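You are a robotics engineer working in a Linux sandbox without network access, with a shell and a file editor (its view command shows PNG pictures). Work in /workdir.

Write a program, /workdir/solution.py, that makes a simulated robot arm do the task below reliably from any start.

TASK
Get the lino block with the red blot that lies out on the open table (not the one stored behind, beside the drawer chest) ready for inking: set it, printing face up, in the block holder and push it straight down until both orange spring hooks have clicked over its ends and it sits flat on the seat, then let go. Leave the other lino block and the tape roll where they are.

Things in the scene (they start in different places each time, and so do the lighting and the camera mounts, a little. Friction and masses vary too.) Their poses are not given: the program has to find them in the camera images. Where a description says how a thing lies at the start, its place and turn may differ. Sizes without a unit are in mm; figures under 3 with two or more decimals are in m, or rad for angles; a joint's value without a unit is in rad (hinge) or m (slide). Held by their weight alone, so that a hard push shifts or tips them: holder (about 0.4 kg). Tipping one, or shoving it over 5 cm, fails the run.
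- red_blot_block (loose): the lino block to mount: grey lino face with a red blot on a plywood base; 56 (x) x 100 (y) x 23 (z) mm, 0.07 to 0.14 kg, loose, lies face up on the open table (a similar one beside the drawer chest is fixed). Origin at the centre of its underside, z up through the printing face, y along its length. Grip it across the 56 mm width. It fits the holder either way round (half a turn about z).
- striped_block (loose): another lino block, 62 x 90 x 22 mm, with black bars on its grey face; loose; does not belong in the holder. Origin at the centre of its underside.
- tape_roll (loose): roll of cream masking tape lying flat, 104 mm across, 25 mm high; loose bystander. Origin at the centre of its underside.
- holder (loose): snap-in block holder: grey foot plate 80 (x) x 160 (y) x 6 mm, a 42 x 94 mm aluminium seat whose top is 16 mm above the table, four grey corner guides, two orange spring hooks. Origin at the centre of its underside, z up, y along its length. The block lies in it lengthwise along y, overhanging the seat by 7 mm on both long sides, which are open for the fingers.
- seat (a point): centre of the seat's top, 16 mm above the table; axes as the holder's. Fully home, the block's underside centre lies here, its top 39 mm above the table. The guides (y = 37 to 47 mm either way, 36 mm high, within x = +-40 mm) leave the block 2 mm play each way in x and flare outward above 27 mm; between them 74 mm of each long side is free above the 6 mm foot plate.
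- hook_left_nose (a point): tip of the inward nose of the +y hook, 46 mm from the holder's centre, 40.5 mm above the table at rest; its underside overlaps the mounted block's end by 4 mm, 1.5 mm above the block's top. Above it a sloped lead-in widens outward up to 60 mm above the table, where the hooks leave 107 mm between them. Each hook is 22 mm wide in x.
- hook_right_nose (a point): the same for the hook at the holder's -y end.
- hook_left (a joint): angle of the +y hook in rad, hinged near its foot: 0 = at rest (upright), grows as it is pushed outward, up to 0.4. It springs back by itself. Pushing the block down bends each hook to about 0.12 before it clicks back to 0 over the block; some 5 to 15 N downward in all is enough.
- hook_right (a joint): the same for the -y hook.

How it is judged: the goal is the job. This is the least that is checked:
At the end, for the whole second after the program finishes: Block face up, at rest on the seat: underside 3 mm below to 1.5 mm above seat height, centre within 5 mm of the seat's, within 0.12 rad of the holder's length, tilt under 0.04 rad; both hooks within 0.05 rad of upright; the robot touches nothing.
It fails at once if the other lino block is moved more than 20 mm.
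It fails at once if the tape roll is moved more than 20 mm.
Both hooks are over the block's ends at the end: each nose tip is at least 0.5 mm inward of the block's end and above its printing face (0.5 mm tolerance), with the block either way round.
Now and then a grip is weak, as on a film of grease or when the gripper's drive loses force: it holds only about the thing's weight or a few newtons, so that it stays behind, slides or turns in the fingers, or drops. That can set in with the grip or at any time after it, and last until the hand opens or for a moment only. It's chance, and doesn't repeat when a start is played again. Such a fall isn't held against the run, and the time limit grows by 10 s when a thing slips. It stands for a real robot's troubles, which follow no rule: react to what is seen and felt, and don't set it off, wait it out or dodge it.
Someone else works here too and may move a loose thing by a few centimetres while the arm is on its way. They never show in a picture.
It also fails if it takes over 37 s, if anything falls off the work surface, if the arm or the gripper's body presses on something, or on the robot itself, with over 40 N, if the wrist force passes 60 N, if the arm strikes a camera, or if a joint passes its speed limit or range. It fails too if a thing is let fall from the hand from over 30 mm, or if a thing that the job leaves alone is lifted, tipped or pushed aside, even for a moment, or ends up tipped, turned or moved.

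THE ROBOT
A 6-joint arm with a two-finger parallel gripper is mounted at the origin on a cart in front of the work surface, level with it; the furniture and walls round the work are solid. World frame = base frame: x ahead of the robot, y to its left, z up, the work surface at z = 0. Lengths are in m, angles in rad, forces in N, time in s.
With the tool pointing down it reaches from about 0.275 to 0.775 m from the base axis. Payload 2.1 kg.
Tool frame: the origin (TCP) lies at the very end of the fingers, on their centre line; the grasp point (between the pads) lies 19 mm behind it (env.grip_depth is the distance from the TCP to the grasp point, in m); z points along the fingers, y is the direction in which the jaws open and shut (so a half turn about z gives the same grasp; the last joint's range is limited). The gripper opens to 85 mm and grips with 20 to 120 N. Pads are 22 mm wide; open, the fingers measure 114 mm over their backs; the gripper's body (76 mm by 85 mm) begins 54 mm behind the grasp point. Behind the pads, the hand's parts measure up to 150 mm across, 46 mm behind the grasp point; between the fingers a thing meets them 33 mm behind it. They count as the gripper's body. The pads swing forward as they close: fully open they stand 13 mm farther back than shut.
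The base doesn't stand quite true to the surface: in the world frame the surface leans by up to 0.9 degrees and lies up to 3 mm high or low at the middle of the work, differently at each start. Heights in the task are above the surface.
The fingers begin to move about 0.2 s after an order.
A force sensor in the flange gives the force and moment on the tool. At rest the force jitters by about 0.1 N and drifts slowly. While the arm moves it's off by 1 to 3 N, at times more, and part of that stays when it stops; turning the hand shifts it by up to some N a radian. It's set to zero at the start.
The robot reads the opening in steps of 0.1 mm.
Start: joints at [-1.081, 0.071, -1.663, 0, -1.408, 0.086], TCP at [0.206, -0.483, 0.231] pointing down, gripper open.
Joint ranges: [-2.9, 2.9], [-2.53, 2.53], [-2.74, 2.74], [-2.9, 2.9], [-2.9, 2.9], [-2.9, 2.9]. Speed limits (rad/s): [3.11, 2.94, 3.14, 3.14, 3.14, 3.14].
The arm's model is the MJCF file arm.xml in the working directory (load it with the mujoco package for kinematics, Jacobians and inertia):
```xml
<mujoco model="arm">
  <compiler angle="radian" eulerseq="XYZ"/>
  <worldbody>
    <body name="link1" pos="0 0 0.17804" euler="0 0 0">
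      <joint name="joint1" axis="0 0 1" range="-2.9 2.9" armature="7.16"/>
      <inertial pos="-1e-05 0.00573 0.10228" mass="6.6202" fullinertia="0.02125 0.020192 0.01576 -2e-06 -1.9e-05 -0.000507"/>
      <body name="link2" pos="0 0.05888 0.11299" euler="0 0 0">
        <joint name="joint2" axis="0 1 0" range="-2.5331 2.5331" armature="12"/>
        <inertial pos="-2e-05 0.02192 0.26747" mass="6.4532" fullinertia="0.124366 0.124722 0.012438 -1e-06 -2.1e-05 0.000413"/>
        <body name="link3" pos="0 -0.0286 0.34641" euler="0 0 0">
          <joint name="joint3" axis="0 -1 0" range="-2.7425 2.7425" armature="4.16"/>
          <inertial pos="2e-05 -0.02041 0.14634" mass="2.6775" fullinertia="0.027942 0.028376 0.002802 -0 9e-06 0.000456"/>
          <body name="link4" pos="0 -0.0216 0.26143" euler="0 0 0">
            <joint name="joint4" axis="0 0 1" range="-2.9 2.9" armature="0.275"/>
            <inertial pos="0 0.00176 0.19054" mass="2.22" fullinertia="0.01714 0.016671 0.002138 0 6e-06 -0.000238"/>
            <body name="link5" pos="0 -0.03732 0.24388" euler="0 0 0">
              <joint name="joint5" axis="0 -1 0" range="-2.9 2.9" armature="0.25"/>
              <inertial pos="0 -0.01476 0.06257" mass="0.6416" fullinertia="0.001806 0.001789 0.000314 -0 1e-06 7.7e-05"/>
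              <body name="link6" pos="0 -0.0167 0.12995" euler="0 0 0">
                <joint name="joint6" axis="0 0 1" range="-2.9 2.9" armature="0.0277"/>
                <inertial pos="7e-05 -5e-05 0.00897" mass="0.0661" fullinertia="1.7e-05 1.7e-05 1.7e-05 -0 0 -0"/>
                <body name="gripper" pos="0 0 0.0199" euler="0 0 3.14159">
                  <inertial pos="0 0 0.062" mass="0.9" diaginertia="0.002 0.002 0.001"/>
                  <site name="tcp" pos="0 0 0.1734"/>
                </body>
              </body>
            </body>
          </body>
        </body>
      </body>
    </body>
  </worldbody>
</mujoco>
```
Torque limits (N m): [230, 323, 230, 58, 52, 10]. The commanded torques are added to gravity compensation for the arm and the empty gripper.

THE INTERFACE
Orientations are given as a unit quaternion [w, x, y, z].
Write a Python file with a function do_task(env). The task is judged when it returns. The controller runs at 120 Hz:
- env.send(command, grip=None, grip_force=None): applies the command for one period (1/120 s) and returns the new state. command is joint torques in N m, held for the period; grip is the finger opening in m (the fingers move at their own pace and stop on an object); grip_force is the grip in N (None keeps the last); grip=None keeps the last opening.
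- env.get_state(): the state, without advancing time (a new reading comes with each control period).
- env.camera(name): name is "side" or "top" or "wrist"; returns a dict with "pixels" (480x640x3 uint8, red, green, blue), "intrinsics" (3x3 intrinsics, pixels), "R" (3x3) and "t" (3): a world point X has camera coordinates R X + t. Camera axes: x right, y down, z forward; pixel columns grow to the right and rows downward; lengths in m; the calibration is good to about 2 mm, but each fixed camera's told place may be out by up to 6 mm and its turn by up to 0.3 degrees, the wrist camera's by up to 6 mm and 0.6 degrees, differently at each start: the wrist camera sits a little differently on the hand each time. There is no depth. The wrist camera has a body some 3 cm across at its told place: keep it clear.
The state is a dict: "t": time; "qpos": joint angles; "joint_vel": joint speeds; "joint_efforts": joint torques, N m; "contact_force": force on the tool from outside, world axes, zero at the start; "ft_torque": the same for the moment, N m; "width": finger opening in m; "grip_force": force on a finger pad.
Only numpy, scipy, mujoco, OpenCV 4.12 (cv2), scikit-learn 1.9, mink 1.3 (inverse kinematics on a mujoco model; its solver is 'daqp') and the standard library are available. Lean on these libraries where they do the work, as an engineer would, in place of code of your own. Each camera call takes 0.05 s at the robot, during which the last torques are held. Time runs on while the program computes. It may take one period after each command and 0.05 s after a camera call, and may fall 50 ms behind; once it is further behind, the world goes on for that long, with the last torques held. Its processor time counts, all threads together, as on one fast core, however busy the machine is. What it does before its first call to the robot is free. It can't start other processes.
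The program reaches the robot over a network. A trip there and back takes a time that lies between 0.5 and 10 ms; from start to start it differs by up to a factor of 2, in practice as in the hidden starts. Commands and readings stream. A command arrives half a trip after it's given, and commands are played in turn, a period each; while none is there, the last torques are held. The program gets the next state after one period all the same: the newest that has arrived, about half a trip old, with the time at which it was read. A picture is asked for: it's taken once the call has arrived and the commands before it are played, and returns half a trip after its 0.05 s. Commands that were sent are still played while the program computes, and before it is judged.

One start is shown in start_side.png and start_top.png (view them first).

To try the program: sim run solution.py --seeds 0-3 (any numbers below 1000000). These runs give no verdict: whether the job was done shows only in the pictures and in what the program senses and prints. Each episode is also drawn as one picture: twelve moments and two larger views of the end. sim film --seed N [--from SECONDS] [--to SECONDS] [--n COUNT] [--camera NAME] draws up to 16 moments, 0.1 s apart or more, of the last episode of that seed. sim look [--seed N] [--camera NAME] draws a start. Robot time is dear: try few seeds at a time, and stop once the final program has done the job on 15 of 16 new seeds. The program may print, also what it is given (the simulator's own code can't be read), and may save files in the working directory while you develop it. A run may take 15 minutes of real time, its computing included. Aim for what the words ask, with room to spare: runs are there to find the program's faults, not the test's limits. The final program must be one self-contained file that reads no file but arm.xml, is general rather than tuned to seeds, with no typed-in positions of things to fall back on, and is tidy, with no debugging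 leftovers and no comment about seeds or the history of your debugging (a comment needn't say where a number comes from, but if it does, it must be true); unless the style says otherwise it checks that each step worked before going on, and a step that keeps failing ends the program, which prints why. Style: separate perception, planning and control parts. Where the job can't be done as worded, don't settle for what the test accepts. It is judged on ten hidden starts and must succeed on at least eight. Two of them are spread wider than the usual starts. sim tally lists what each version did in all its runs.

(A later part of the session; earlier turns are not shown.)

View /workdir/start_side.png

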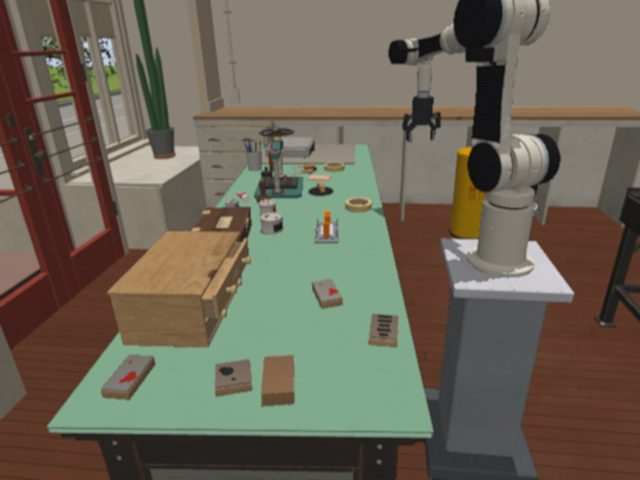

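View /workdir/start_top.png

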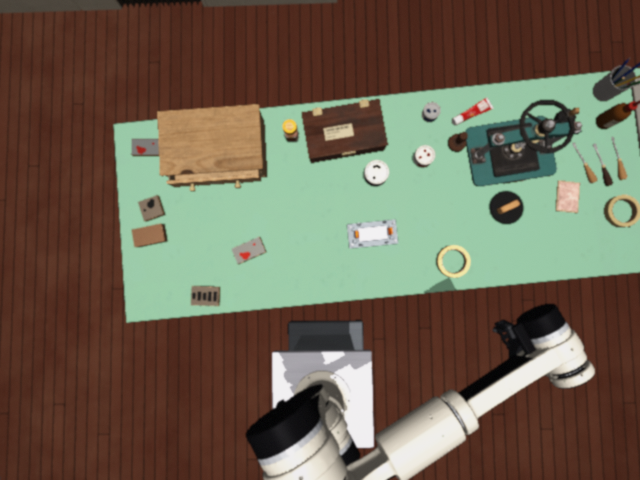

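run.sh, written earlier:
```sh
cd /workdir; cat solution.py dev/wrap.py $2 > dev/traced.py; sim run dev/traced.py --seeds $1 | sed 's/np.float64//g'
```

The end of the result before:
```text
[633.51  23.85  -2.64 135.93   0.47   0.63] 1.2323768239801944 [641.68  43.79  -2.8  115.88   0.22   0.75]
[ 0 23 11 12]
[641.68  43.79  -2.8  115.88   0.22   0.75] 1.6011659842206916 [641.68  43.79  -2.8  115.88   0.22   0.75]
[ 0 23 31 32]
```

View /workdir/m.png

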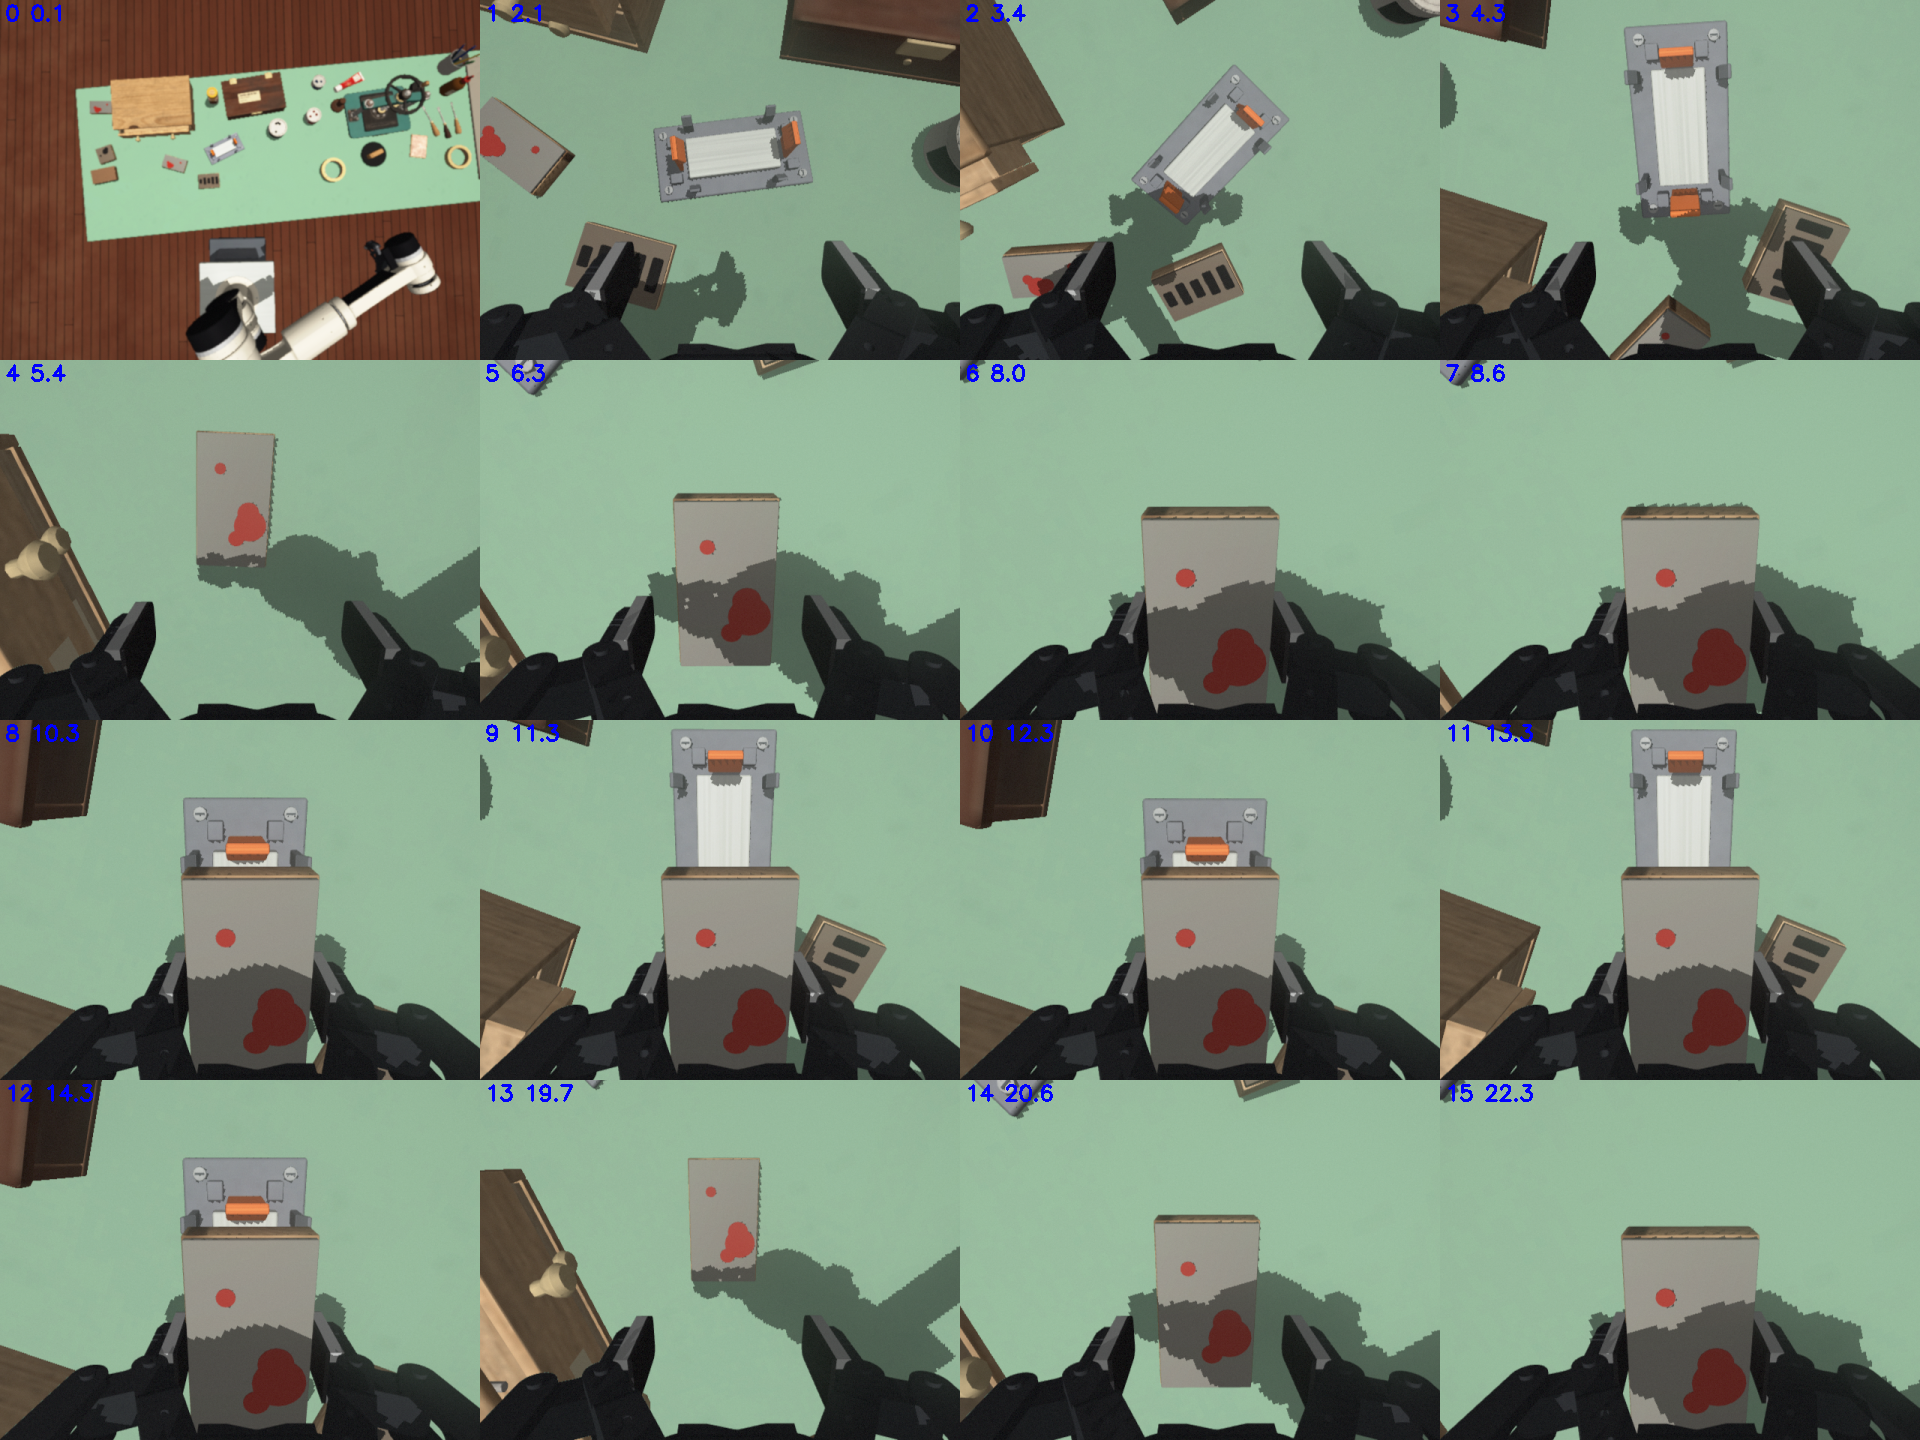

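```bash
cd /workdir; cat > dev/ed.py <<'E'
def edit(pairs,fn='/workdir/solution.py'):
    s=open(fn).read()
    for a,b in pairs:
        assert s.count(a)==1,(s.count(a),a)
        s=s.replace(a,b)
    open(fn,'w').write(s)
E
PYTHONPATH=dev python - <<'E'
from ed import edit
edit([
('''ringed by bare table: (pose, score up to 3)."""''','''ringed by bare table: (pose, score up to 3).

    Hidden parts of the picture count neither for nor against a match.
    """'''),
("    solid = (np.where(view.table, -1, 1) * view.known).astype(np.float32)\n","    bare, solid = ((mask * view.known).astype(np.float32) for mask in (view.table, ~view.table))\n"),
("""        flat = view.rectify(solid, frame @ shift(z=shape.top), half, cell)
        inside = mean_over(flat, shape.size)
        score = inside - (mean_over(flat, outer) - share * inside) / (1 - share)
""","""        top = frame @ shift(z=shape.top)
        bare_inside = mean_over(view.rectify(bare, top, half, cell), shape.size)
        flat = view.rectify(solid, top, half, cell)
        solid_around = (mean_over(flat, outer) - share * mean_over(flat, shape.size)) / (1 - share)
        score = 2 - 3 * bare_inside - 1.5 * solid_around
"""),
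("if score < 0.6:","if score < 1.6:"),
("return found if score > 1.6 else None","return found if score > 1.8 else None"),
("shift(-0.03) @ POINT_DOWN","shift(-0.02) @ POINT_DOWN"),
("self.holder @ shift(-0.05), LOOK_Z","self.holder @ shift(-0.035), LOOK_Z"),
("""        self.block = self.scene.settle(block)

    def see_holder""","""        self.block = self.scene.settle(block)
        self.view_error = relative(block, self.block)

    def see_holder"""),
("""        if close_to(block, self.block, 0.0012, 0.02):""","""        block = block @ self.view_error
        if close_to(block, self.block, 0.0012, 0.02):"""),
("""        self.hooks_at_rest = None
""","""        self.view_error = None      # from the block's measured pose to its pose flat on the table
        self.hooks_at_rest = None
"""),
])
E
python dev/off3.py; bash dev/run.sh 1; python dev/show.py 1
```

View /workdir/p.png

```text
[641.68  43.79  -2.8  115.88   0.22   0.75] 2.5025712860525764 [641.68  43.79  -2.8  115.88   0.22   0.75]
[ 0 23 11 12]
[641.68  43.79  -2.8  115.88   0.22   0.75] 2.5203528926944108 [641.68  43.79  -2.8  115.88   0.22   0.75]
[ 0 23 31 32]
seed 1: ran (16.92 s, 1.37 s of it while the program computed)
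  peaks (forces smoothed over 0.04 s; joint_speed as a share of its limit): {'wrist_N': 21.42, 'joint_speed': 0.71}
  printed:
    4.4 study_holder None ([641.7, 43.8, -2.7, -64.1, -0.2, -0.7], ([2.6, -2.8, 1.8, 0.4, 0.4, -0.0], [0.0, -0.3, 1.3]), (56.7))
    5.6 study_block None ([578.5, 258.1, -1.6, -107.4, 0.2, -0.8], ([2.5, -3.4, 1.6, 0.2, 0.4, 0.1], [0.3, 0.0, 1.4]))
    8.2 grasp None ([-0.1, 0.2, -0.4, -0.0, -0.0, -0.0], 0.05382)
    8.8 check_grip 0.0 [0.0, 0.1, -0.6, -0.0, -0.7, 0.1]
    10.5 check_grip 0.0 [-0.2, 0.2, -0.5, 0.0, -0.8, 0.2]
    10.5 line_up True [641.9, 43.4, -2.6, -64.2, -0.4, -0.7]
    12.0 check_grip 0.0 [0.1, 0.3, -0.2, 0.1, -0.4, 0.3]
    13.6 check_grip 0.0 [0.1, 0.3, -0.1, 0.0, -0.2, 0.3]
    13.6 insert None [0.0, 0.1, 16.4, -0.0, -0.0, -0.0]
    15.2 inspect True ([0.0, -1.0, 13.8, 0.2, -2.1, -1.4], [641.2, 44.5, -2.6, -64.2, -0.4, -0.7], array([57. , 56.4]))
    Done: the block sits on the seat and both hooks have sprung back over it.
    data/r1.pkl
seed 1 drawn, picture: /workdir/pics/film_4_1.png
1 run
```

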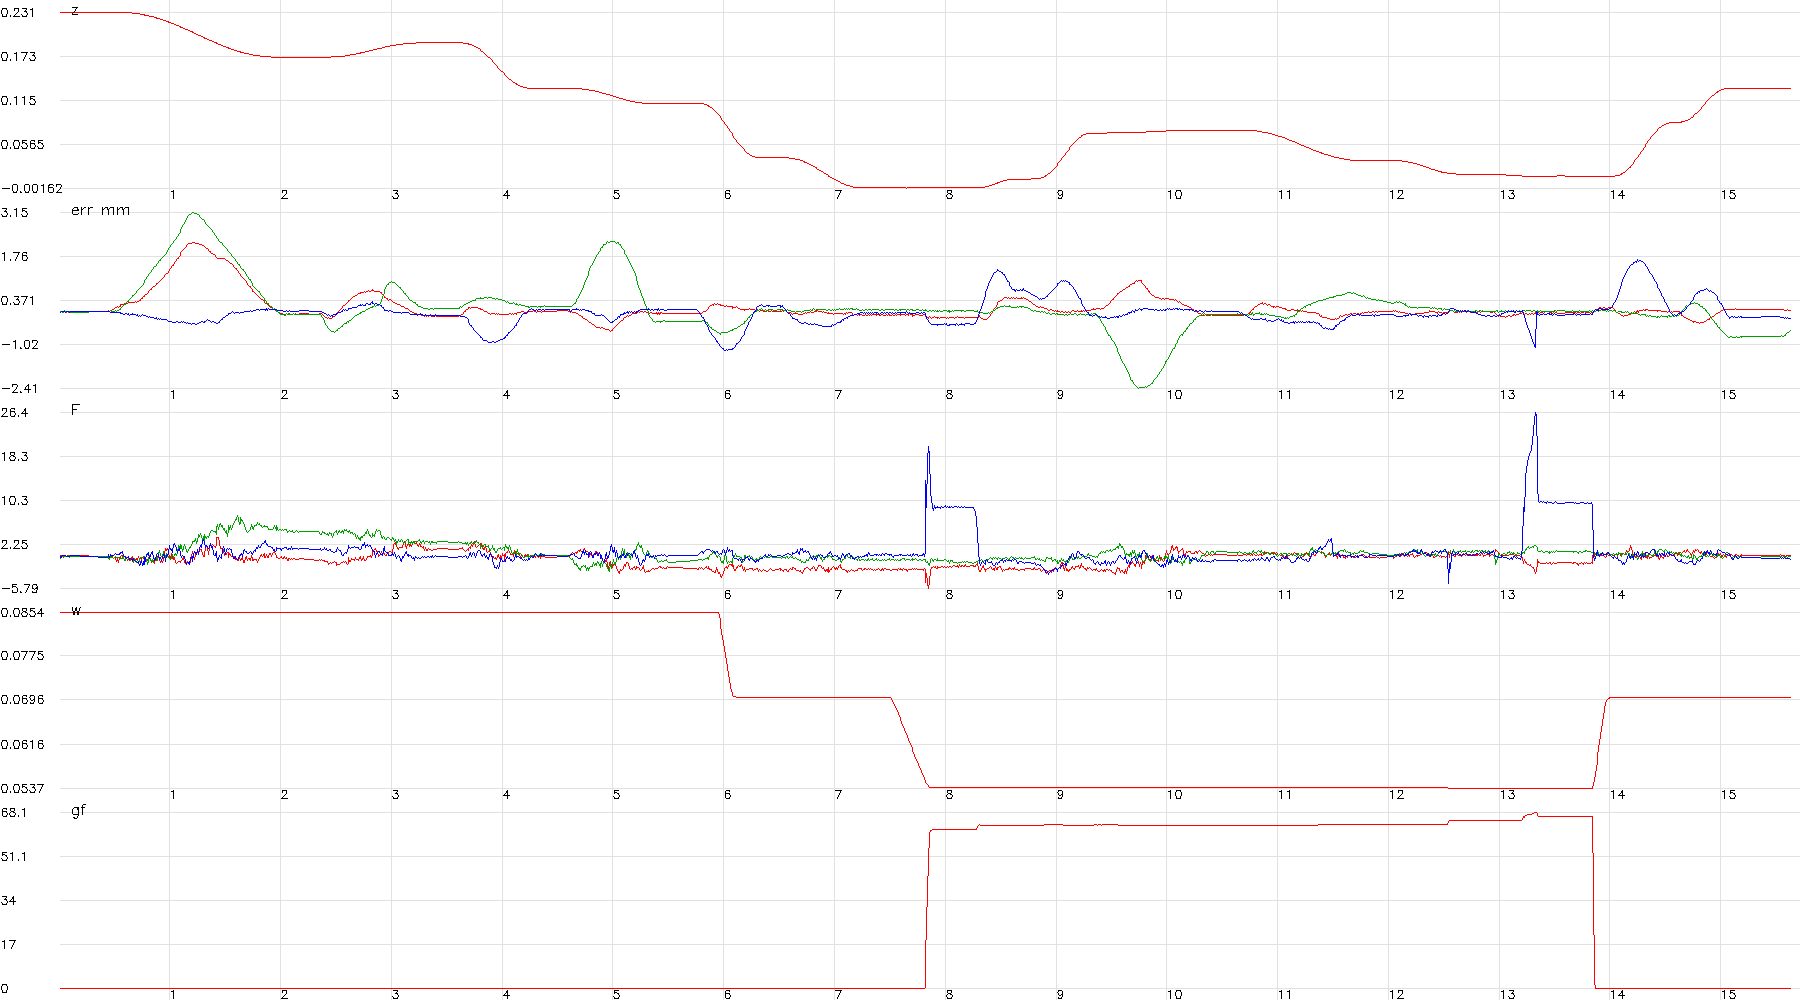

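View /workdir/pics/film_4_1.png

```bash
cd /workdir; bash dev/run.sh 3,4,6,8,11
```

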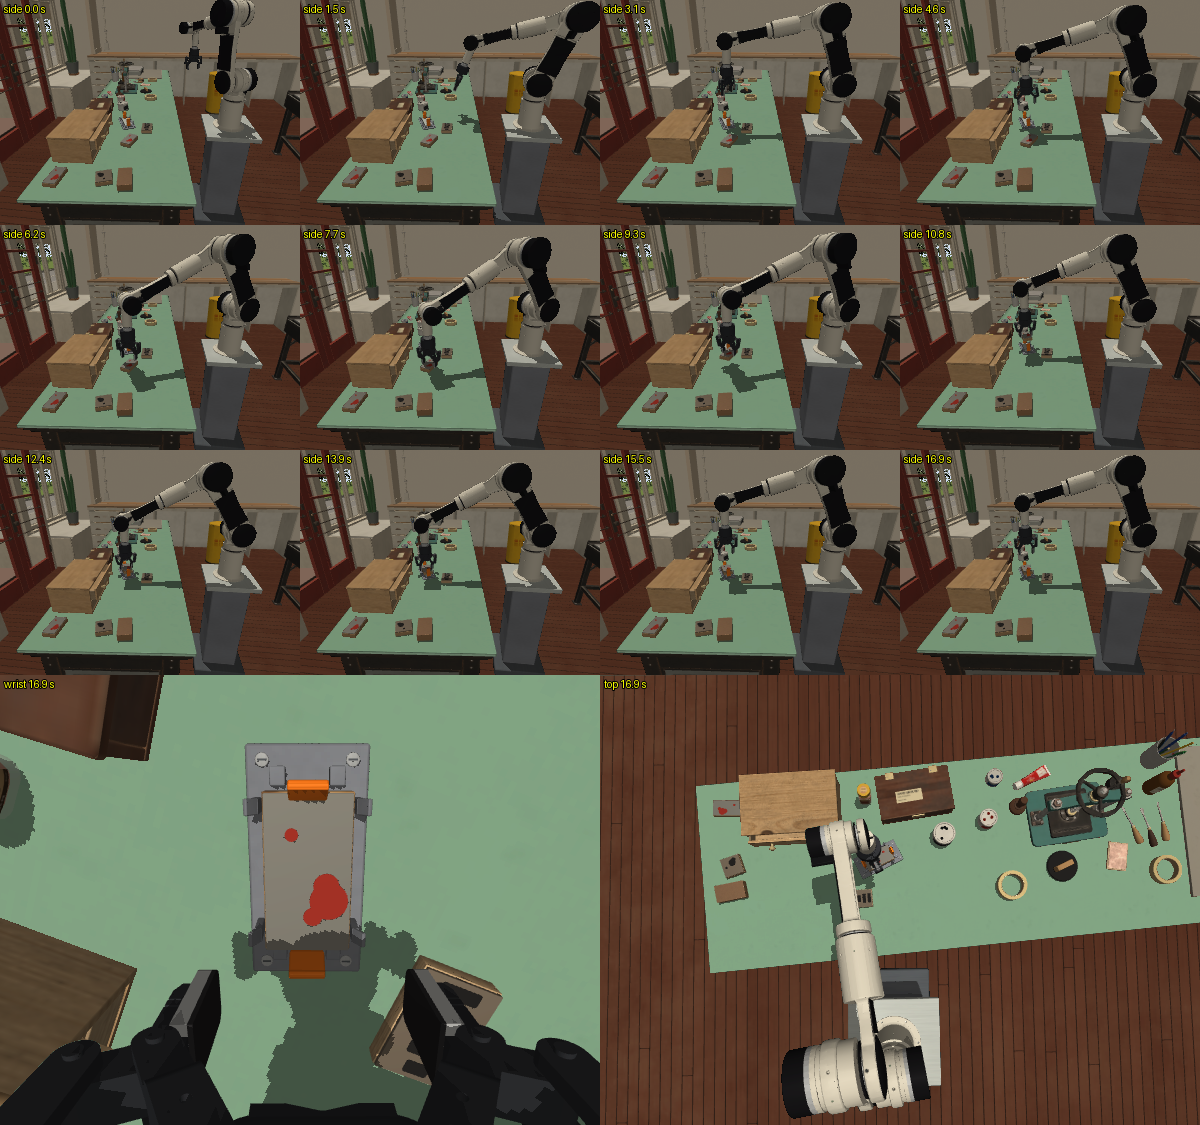

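```text
seed 3: ran (18.26 s, 1.11 s of it while the program computed)
  peaks (forces smoothed over 0.04 s; joint_speed as a share of its limit): {'wrist_N': 20.66, 'joint_speed': 0.71}; upsets: ['red_blot_block was moved 25 mm at 5.3 s']
  printed:
    4.1 study_holder None ([380.5, -246.5, -6.1, -85.3, -0.3, 0.3], ([-1.6, -1.6, 3.5, 0.1, 0.5, 0.1], [-4.8, 0.5, -0.4]), (56.8))
    6.3 study_block None ([399.1, 449.7, -3.4, 13.5, 0.2, 0.2], ([-1.5, -1.2, 3.7, 0.2, 0.4, 0.1], [-5.3, 0.4, -0.2]))
    9.0 grasp None ([0.2, 0.2, -0.4, -0.2, -0.0, -0.0], 0.05382)
    9.5 check_grip 0.0 [0.1, 0.2, 0.3, -0.2, -0.1, 1.2]
    12.1 check_grip 0.0 [0.4, 0.0, 0.5, -0.2, 0.3, 0.7]
    12.1 line_up True [380.5, -246.7, -6.2, -85.3, -0.2, 0.1]
    13.5 check_grip 0.0 [0.2, 0.1, 0.2, -0.2, -0.1, 1.0]
    15.1 check_grip 0.0 [0.0, 0.1, 0.3, -0.2, -0.6, 1.1]
    15.1 insert None [0.3, 0.2, 15.9, 0.0, 0.0, -0.0]
    16.7 inspect True ([-2.6, -1.5, 13.2, 0.4, -1.1, -2.5], [380.7, -248.6, -6.2, -85.2, -0.2, 0.1], array([56.1, 56. ]))
    Done: the block sits on the seat and both hooks have sprung back over it.
    data/r3.pkl
seed 4: ran (21.87 s, 1.32 s of it while the program computed)
  peaks (forces smoothed over 0.04 s; joint_speed as a share of its limit): {'wrist_N': 20.12, 'joint_speed': 0.71}
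  printed:
    4.6 study_holder None ([573.8, -18.4, 1.0, 66.3, -0.1, 0.6], ([-0.4, 2.0, -2.0, 0.4, 0.0, 0.0], [2.5, 0.2, 1.1]), (56.6))
    6.0 study_block None ([453.3, 331.0, 0.9, 74.0, -0.3, 0.3], ([-0.7, 2.0, -2.1, 0.3, 0.1, 0.0], [1.9, -0.3, 0.7]))
    8.7 grasp None ([0.1, -0.1, -0.4, 0.2, 0.0, 0.0], 0.053958)
    9.2 check_grip 0.0 [-0.2, -0.0, -0.5, 0.2, -0.9, 1.0]
    11.2 check_grip 0.0 [0.1, -0.2, -0.3, 0.2, -0.8, 0.9]
    11.2 line_up True [574.0, -18.4, 1.0, 66.3, -0.3, 0.3]
    12.8 check_grip 0.0 [-0.1, -0.2, -0.5, 0.2, -1.0, 1.0]
    14.3 check_grip 0.0 [-0.1, -0.3, -0.6, 0.1, -0.9, 0.8]
    14.3 insert None [0.1, -0.2, 15.8, -0.0, -0.0, -0.0]
    15.9 inspect False ([-0.0, -2.2, 16.2, 0.0, 1.7, -4.5], [574.2, -17.5, 1.0, 66.3, -0.3, 0.3], array([56.7, 56.2]))
    Not mounted at 15.9 s: the block isn't flat on the seat under both hooks.
    18.5 press None 
    20.3 inspect True ([-1.3, -1.6, 14.0, 0.2, -1.0, -3.1], [574.2, -17.5, 1.0, 66.3, -0.3, 0.3], array([56.7, 56. ]))
    Done: the block sits on the seat and both hooks have sprung back over it.
    data/r5.pkl
seed 6: ran (1.74 s, 0.19 s of it while the program computed)
  peaks (forces smoothed over 0.04 s; joint_speed as a share of its limit): {'wrist_N': 0.03, 'joint_speed': 0.0}
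  printed:
    0.1 study_holder EXC StepFailed("the hand can't reach [ 0.015 -0.113  0.194]")
    Stopped: the hand can't reach [ 0.015 -0.113  0.194].
    data/r2.pkl
seed 8: ran (34.52 s, 1.96 s of it while the program computed)
  peaks (forces smoothed over 0.04 s; joint_speed as a share of its limit): {'wrist_N': 20.93, 'joint_speed': 0.71}; upsets: ['red_blot_block was moved 16 mm at 4.1 s']
  printed:
    4.4 study_holder None ([480.3, -34.0, -1.1, -73.8, -0.0, -0.7], ([1.1, -2.8, 2.4, 0.1, -0.2, -0.1], [-0.3, -0.3, 1.2]), (56.8))
    5.7 study_block None ([474.8, 127.9, -1.3, 3.8, -0.6, -0.1], ([1.1, -2.9, 2.4, 0.0, -0.2, -0.1], [-0.3, -0.2, 1.0]))
    8.4 grasp None ([-0.0, 0.8, 0.1, -0.4, 0.0, -0.0], 0.054924)
    8.9 check_grip 0.01221078943795738 [0.6, 0.7, -11.2, -0.4, -0.0, 0.8]
    11.1 inspect False ([-157.4, 41.5, -0.0, 77.5, -0.0, 0.0], [479.0, -35.2, -1.0, -73.8, -0.0, -0.6], array([ nan, 69.9]))
    Not mounted at 11.1 s: the block slipped as it was lifted.
    13.8 grasp None ([-0.2, 0.8, -0.4, -0.3, 0.0, 0.0], 0.05382)
    14.3 check_grip 0.0 [-0.3, 0.7, 0.0, -0.2, -0.5, 0.7]
    16.0 check_grip 0.0 [-0.3, 0.8, 0.1, -0.2, -0.5, 0.8]
    16.0 line_up True [480.7, -34.1, -1.0, -73.8, -0.0, -0.6]
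    17.5 check_grip 0.0 [-0.4, 0.9, -0.1, -0.5, -0.9, 1.3]
    19.1 check_grip 0.0 [-0.7, 0.7, -0.5, -0.5, -0.9, 0.7]
    19.1 insert None [-0.1, 0.3, 16.0, -0.0, -0.0, 0.0]
    20.7 inspect False ([-2.7, -2.3, 12.9, 0.0, 0.3, -5.3], [480.9, -36.1, -1.0, -73.7, -0.0, -0.6], array([57.1, 56.7]))
    Not mounted at 20.7 s: the block isn't flat on the seat under both hooks.
    22.9 press None 
    24.7 inspect False ([-2.4, -2.4, 13.3, 0.0, 0.6, -5.8], [480.8, -36.1, -1.0, -73.7, -0.0, -0.6], array([57.4, 56.7]))
    Not mounted at 24.7 s: the block isn't flat on the seat under both hooks.
    27.1 press None 
    28.9 inspect False ([-2.7, -2.1, 12.9, 0.1, 0.0, -5.0], [480.8, -36.1, -1.0, -73.7, -0.0, -0.6], array([57.4, 56.4]))
    Not mounted at 28.9 s: the block isn't flat on the seat under both hooks.
    31.2 press None 
    33.0 inspect True ([-2.7, -1.8, 12.7, 0.0, -0.1, -4.5], [480.9, -36.1, -1.0, -73.7, -0.0, -0.6], array([57. , 56.5]))
    Done: the block sits on the seat and both hooks have sprung back over it.
    data/r6.pkl
seed 11: ran (17.72 s, 1.27 s of it while the program computed)
  peaks (forces smoothed over 0.04 s; joint_speed as a share of its limit): {'wrist_N': 19.6, 'joint_speed': 0.71}
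  printed:
    4.6 study_holder None ([533.5, -57.4, -3.7, 62.9, -0.0, 0.1], ([-1.5, -4.6, -0.8, 0.2, -0.8, -0.1], [-3.5, -0.0, 0.1]), (56.6))
    6.2 study_block None ([386.7, 180.2, -5.5, 8.1, 0.2, -0.3], ([-1.7, -4.5, -0.8, 0.3, -0.7, -0.1], [-4.5, -0.5, -0.4]))
    9.0 grasp None ([-0.1, 0.1, -0.4, -0.1, 0.0, 0.0], 0.05382)
    9.6 check_grip 0.0 [-0.2, 0.1, -1.0, -0.1, -1.0, 0.3]
    11.5 check_grip 0.0 [-0.1, 0.1, -0.9, -0.0, -1.0, 0.2]
    11.5 line_up True [533.5, -57.2, -3.7, 62.9, -0.1, -0.3]
    13.0 check_grip 0.0 [-0.2, 0.1, -1.1, -0.1, -1.1, 0.3]
    14.5 check_grip 0.0 [-0.2, 0.1, -1.1, -0.1, -1.0, 0.2]
    14.5 insert None [0.0, -0.2, 16.3, -0.0, -0.0, -0.0]
    16.1 inspect True ([-2.3, -0.2, 13.5, 0.2, -2.5, 0.1], [534.1, -56.0, -3.7, 62.9, -0.1, -0.3], array([57. , 56.2]))
    Done: the block sits on the seat and both hooks have sprung back over it.
    data/r4.pkl
seed 3 drawn, picture: /workdir/pics/film_9_3.png
seed 4 drawn, picture: /workdir/pics/film_9_4.png
seed 6 drawn, picture: /workdir/pics/film_9_6.png
seed 8 drawn, picture: /workdir/pics/film_9_8.png
seed 11 drawn, picture: /workdir/pics/film_9_11.png
5 run
```

```bash
cd /workdir; cat > dev/off4.py <<'E'
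import sys; sys.path.insert(0,'dev')
from off3 import *
ims=[]
for n in (6,5,3):
    P,S,V,h,b=load(n); i=len(P)-1; v=V(i); B=S.track_block(v,h); e=find_edges(v,BLOCK_SHAPE,B,.003)
    c=v.project(B[None,:3,3])[0].astype(int); o=c-(65,100); k=5
    im=cv2.resize(P[i]['pixels'][o[1]:o[1]+200,o[0]:o[0]+130,::-1],None,fx=k,fy=k,interpolation=0)
    for p in list(e.pixels)+list(next(S.blot.candidates(v,B))[1]): cv2.circle(im,tuple(np.round((p-o)*k+2).astype(int).tolist()),2,(0,255,255),-1)
    ims.append(im)
cv2.imwrite('m.png',np.hstack(ims))
P=pickle.load(open('data/r2.pkl','rb'))['pics']; v=View(P[0]); print(v.chroma[228:237,323:330,1],v.chroma[228:237,323:330,0],v.chroma[232:241,356:363,1],v.chroma[232:241,356:363,0],sep='\n')
E
python dev/off4.py; for s in $(seq 13 32); do sim look --seed $s --camera top >/dev/null; done
```

View /workdir/m.png

```text
[[-0.02  0.01  0.08  0.15  0.14  0.08  0.02]
 [-0.02  0.03  0.13  0.23  0.21  0.12  0.04]
 [-0.01  0.04  0.15  0.25  0.23  0.12  0.04]
 [-0.01  0.06  0.18  0.26  0.22  0.1   0.03]
 [-0.    0.07  0.19  0.26  0.2   0.08  0.02]
 [-0.    0.07  0.19  0.25  0.18  0.07  0.02]
 [-0.01  0.05  0.15  0.2   0.14  0.05  0.01]
 [-0.02  0.01  0.07  0.1   0.07  0.03  0.01]
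 [-0.03 -0.02  0.    0.01  0.01  0.01  0.  ]]
[[-0.   -0.   -0.01 -0.01 -0.02 -0.02 -0.01]
 [-0.   -0.01 -0.01 -0.01 -0.03 -0.03 -0.01]
 [-0.   -0.01 -0.   -0.01 -0.03 -0.03 -0.01]
 [-0.   -0.    0.01  0.   -0.03 -0.03 -0.01]
 [-0.    0.    0.02  0.02 -0.02 -0.02 -0.01]
 [-0.    0.01  0.03  0.03 -0.01 -0.02 -0.01]
 [ 0.    0.01  0.03  0.02 -0.01 -0.01 -0.01]
 [ 0.    0.    0.01  0.   -0.01 -0.01 -0.01]
 [ 0.    0.    0.    0.   -0.   -0.01 -0.01]]
[[ 0.01  0.02  0.05  0.07  0.06  0.03 -0.01]
 [ 0.02  0.06  0.14  0.18  0.15  0.07  0.  ]
 [ 0.03  0.11  0.22  0.26  0.2   0.09  0.01]
 [ 0.04  0.14  0.26  0.28  0.2   0.08 -0.  ]
 [ 0.05  0.17  0.28  0.27  0.17  0.06 -0.01]
 [ 0.06  0.18  0.29  0.27  0.15  0.04 -0.01]
 [ 0.06  0.18  0.27  0.24  0.12  0.02 -0.02]
 [ 0.05  0.13  0.19  0.15  0.07 -0.   -0.02]
 [ 0.02  0.05  0.07  0.04  0.01 -0.02 -0.03]]
[[-0.01 -0.01 -0.02 -0.01 -0.01 -0.01 -0.  ]
 [-0.01 -0.02 -0.03 -0.01  0.   -0.   -0.  ]
 [-0.01 -0.03 -0.03  0.    0.01  0.   -0.  ]
 [-0.02 -0.04 -0.03  0.01  0.02  0.   -0.  ]
 [-0.02 -0.05 -0.03  0.01  0.01 -0.   -0.  ]
 [-0.02 -0.05 -0.04 -0.01  0.   -0.   -0.  ]
 [-0.02 -0.05 -0.05 -0.02 -0.01 -0.   -0.  ]
 [-0.02 -0.04 -0.04 -0.02 -0.01 -0.   -0.  ]
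 [-0.01 -0.01 -0.01 -0.01 -0.   -0.   -0.  ]]
```

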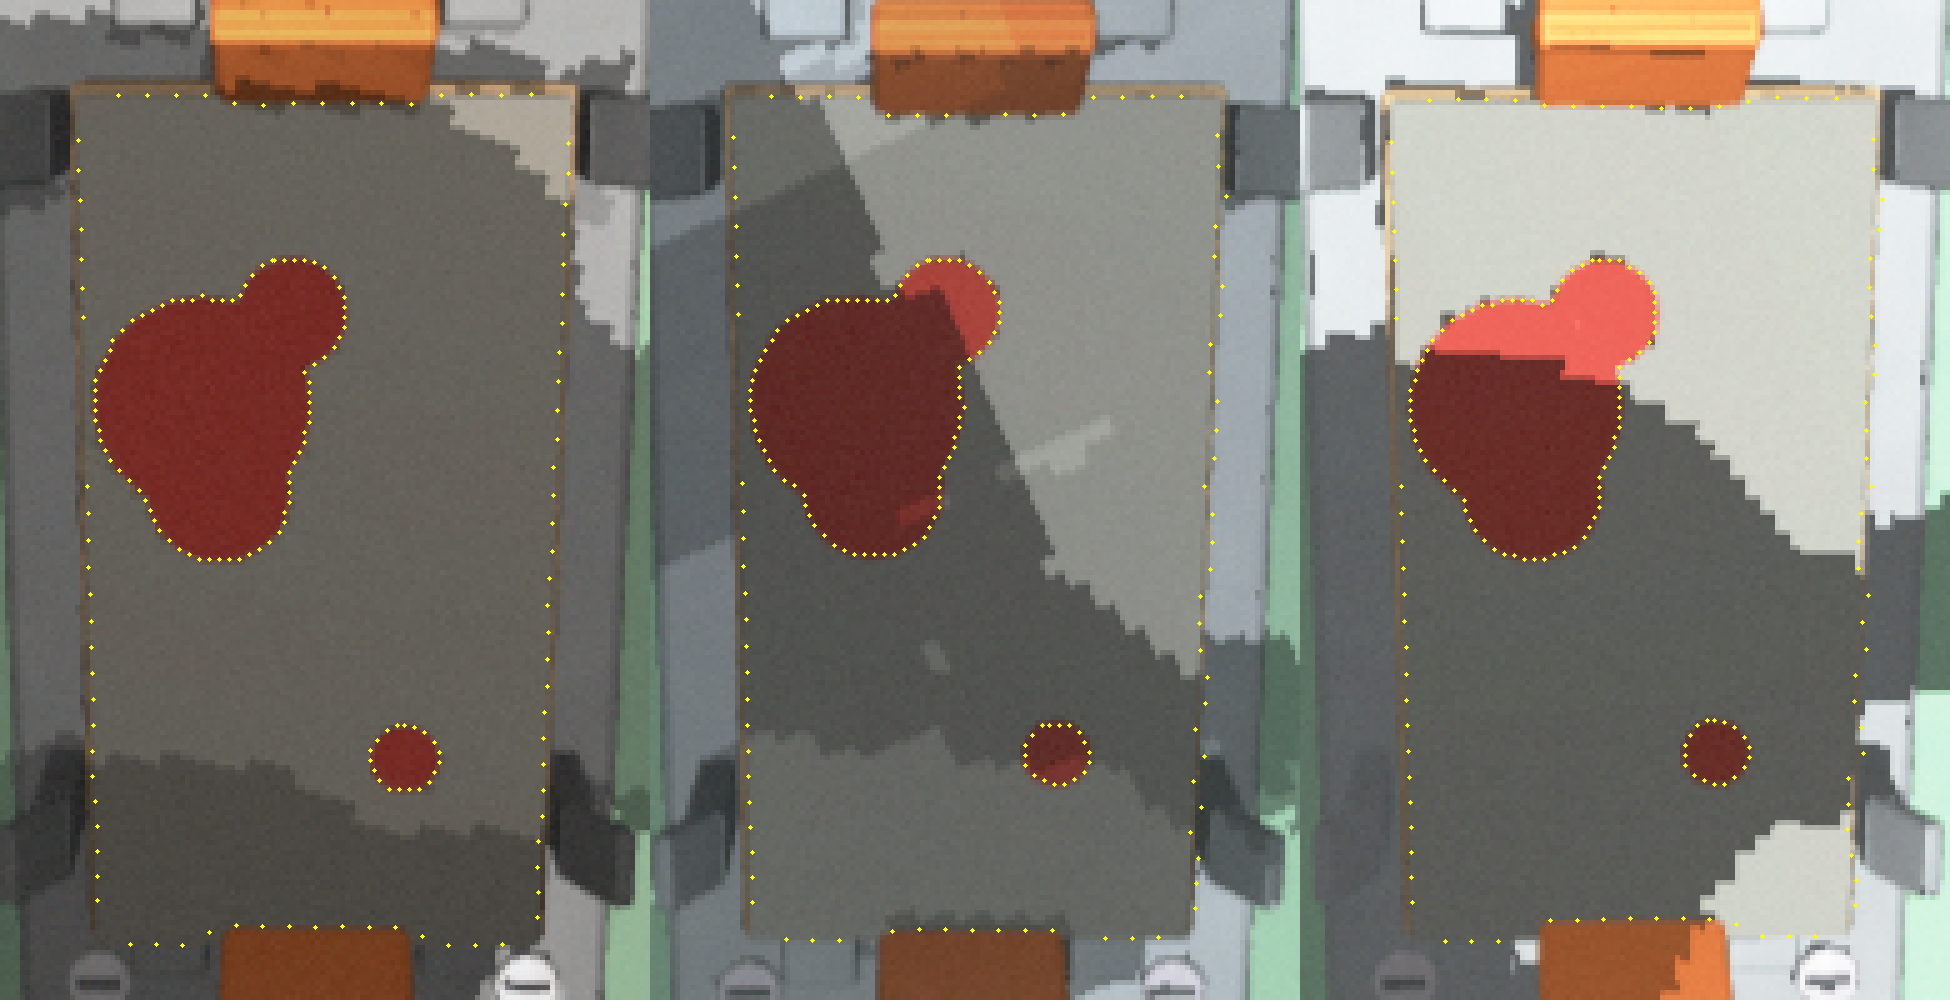

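```bash
cd /workdir; PYTHONPATH=dev python - <<'E'
from ed import edit
edit([
("""        self.known = (total > 70).astype(np.uint8)
""","""        self.known = np.ones(total.shape, np.uint8)
        self.dark = total < 70
"""),
("""        self.red = (warm > 0.18) & (green < -0.7 * warm) & (total > 70)
        self.orange = ((warm > 0.27) & (green > -0.55 * warm) & (green < 0.25 * warm)
                       & (total > 70))
""","""        self.vivid = (warm > 0.16) & ~self.dark
        self.red = self.vivid & (green < -0.65 * warm)
        self.orange = self.vivid & (green > -0.55 * warm) & (green < 0.4 * warm)
"""),
("""    def hide_hand(self, tool, opening):
""","""    def hide_hand(self, tool, opening):
        self.known[self.dark] = 0
"""),
("""    bare, solid = ((mask * view.known).astype(np.float32) for mask in (view.table, ~view.table))
    colour = (getattr(view, shape.colour) * view.known).astype(np.float32)
""","""    bare, solid, vivid, colour = ((mask * view.known).astype(np.float32) for mask in
                                  (view.table, ~view.table, view.vivid, getattr(view, shape.colour)))
"""),
("""        flat = view.rectify(solid, top""","""        vivid_inside = mean_over(view.rectify(vivid, top, half, cell), shape.size)
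        flat = view.rectify(solid, top"""),
("2 - 3 * bare_inside - 1.5","2 - 3 * bare_inside - 3 * np.maximum(vivid_inside - 0.2, 0) - 1.5"),
("for a shape ringed by bare table: (pose, score up to 3).","for a grey shape ringed by bare table: (pose, score up to 3)."),
("""            if 2 <= first < len(steps) - 5 and known[i, :first + 5].all():
                level = max(change[i, first:first + 5].max() / 2, change[i, 0] + 1e-4)
                k = np.argmax(change[i] >= level)
                if k > 0:
                    found.append(i)
                    offsets.append(np.interp(level, change[i, k - 1:k + 1], steps[k - 1:k + 1]))
""","""            if 2 <= first < len(steps) - 5 and known[i, :first + 5].all():
                level = change[i, first:first + WIN].max() / 2
                k = np.argmax(change[i] >= level)
                hook_or_blot = change[i, first:first + 6].max() > 0.22
                if k > 0 and not hook_or_blot:
                    found.append(i)
                    offsets.append(np.interp(level, change[i, k - 1:k + 1], steps[k - 1:k + 1]))
"""),
("0.5 * self.blot.errors","BW * self.blot.errors"),("DT = 1 / 120\n","DT = 1 / 120\nWIN, BW = 5, 0.5\n"),
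])
E
cat > dev/off5.py <<'E'
import sys; sys.path.insert(0,'dev')
from off3 import *
import solution as s
for win,bw,lino in [(5,.5,(97.5,53)),(5,1,(97.5,53)),(5,1.5,(97.5,53)),(4,1,(97.5,53)),(5,1,(97.5,53.5)),(5,1,(97,53)),(5,1,(98,54))]:
    s.WIN,s.BW=win,bw; s.LINO[:]=np.array(lino)/1e3; A=[];B=[];C=[]
    for n in (1,3,4,5,6):
        P,S,V,h,b=load(n); A.append(f(relative(h,S.track_block(V(len(P)-1),h)))[[2,4,5]]); B.append(f(relative(b,S.track_block(V(5),b)))[[2,4,5]]); C.append(f(relative(b,S.track_block(V(6),b)))[[2,4,5]])
    print(win,bw,lino,*[np.sqrt((np.array(X)**2).mean(0)) for X in (np.array(A)-(16,0,0),B,C)])
E
python dev/off5.py
cat > dev/off6.py <<'E'
import sys,glob; sys.path.insert(0,'dev')
from off3 import *
c=pickle.load(open('data/p0.pkl','rb'))['top']; ims=[]
for i in [1,2,3,4,5,6]+list(range(8,34)):
    im=cv2.imread(f'pics/look_{i}.png'); c['pixels']=im[...,::-1].copy(); S=Scene(); S.overhead=v=View(c); o=[]
    for sh in (BLOCK_SHAPE,HOLDER_SHAPE):
        fr,sc=search(v,sh,S.table(),.65,.005,np.linspace(0,np.pi,24,endpoint=False)); x,y=sh.size/2; o+=[f(fr)[[0,1,3]].round(),round(sc,2)]
        cv2.polylines(im,[cv2.convexHull(v.project(apply(fr,box_corners((-x,x),(-y,y),(sh.top,)))).round().astype(np.int32))],True,(255,0,0))
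    print(i,*o); ims.append(im[120:330,110:480])
cv2.imwrite('m.png',np.vstack([np.hstack(ims[i:i+4]) for i in range(0,32,4)]))
E
python dev/off6.py
```

View /workdir/m.png

```text
5 0.5 (97.5, 53) [2.13 2.21 2.7 ] [0.59 0.35 0.45] [0.44 0.66 0.78]
5 1 (97.5, 53) [2.12 2.06 1.07] [0.52 0.28 0.51] [0.37 0.55 0.54]
5 1.5 (97.5, 53) [2.02 1.92 1.12] [0.48 0.27 0.5 ] [0.29 0.51 0.41]
4 1 (97.5, 53) [1.95 2.14 0.84] [0.3  0.29 0.37] [0.42 0.47 0.53]
5 1 (97.5, 53.5) [3.69 3.07 1.45] [0.76 0.68 0.42] [0.38 0.78 0.72]
5 1 (97, 53) [1.88 2.75 1.39] [0.84 0.46 0.49] [0.54 0.65 0.68]
5 1 (98, 54) [5.69 3.46 1.52] [0.95 0.88 0.52] [0.77 0.89 0.79]
1 [571. 264.  75.] 2.78 [636.  53. 112.] 2.78
2 [447. 326.  23.] 2.74 [ 553. -199.   68.] 2.93
3 [401. 407.  15.] 2.83 [ 367. -254.   97.] 2.76
4 [404. 335.  75.] 2.71 [528. -10.  68.] 2.82
5 [472.  85.  15.] 2.73 [ 535. -104.   75.] 2.8
6 [579.  62. 135.] 2.84 [512. -87.  82.] 2.84
8 [462. 265. 150.] 2.75 [ 420. -167.   75.] 2.81
9 [439. 114.   7.] 2.69 [451. -30. 105.] 2.85
10 [592. 251. 112.] 2.83 [557. -79. 105.] 2.9
11 [428. 439.  53.] 2.87 [ 507. -126.   68.] 2.85
12 [350. 178.   7.] 2.74 [489. -68.  60.] 2.81
13 [476. 405. 135.] 2.78 [ 537. -133.   68.] 2.87
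14 [481. 398.  60.] 2.76 [569. -36.  75.] 2.84
15 [481. 240. 127.] 2.81 [ 505. -115.  112.] 2.82
16 [466. 222.  82.] 2.73 [637. -34.  68.] 2.8
17 [578. 270. 120.] 2.7 [ 493. -230.   82.] 2.87
18 [410. 132. 120.] 2.77 [543. -81.  82.] 2.82
19 [449. 165.  23.] 2.89 [ 458. -100.   68.] 2.83
20 [470. 217. 112.] 2.75 [484.  41.  68.] 2.86
21 [521. 153. 165.] 2.86 [531. -97.  90.] 2.83
22 [434. 158.  45.] 2.77 [516. -65.  68.] 2.83
23 [454.  86. 127.] 2.74 [ 467. -134.   97.] 2.85
24 [420. 379.  97.] 2.84 [615.   3.  68.] 2.84
25 [559. 307. 142.] 2.83 [ 461. -262.   90.] 2.81
26 [456. 238. 165.] 2.8 [ 479. -183.   82.] 2.83
27 [458. 247. 165.] 2.85 [598. -58. 105.] 2.84
28 [594. 235. 172.] 2.71 [ 598. -121.   75.] 2.85
29 [564. 241.  97.] 2.73 [564.  -8.  60.] 2.79
30 [554. 261.  68.] 2.78 [384. -69.  75.] 2.89
31 [557.  55.  45.] 2.84 [ 465. -236.   97.] 2.79
32 [569. 339. 127.] 2.85 [ 591. -137.   90.] 2.81
33 [604.  56.  68.] 2.8 [426. -85.  82.] 2.76
```

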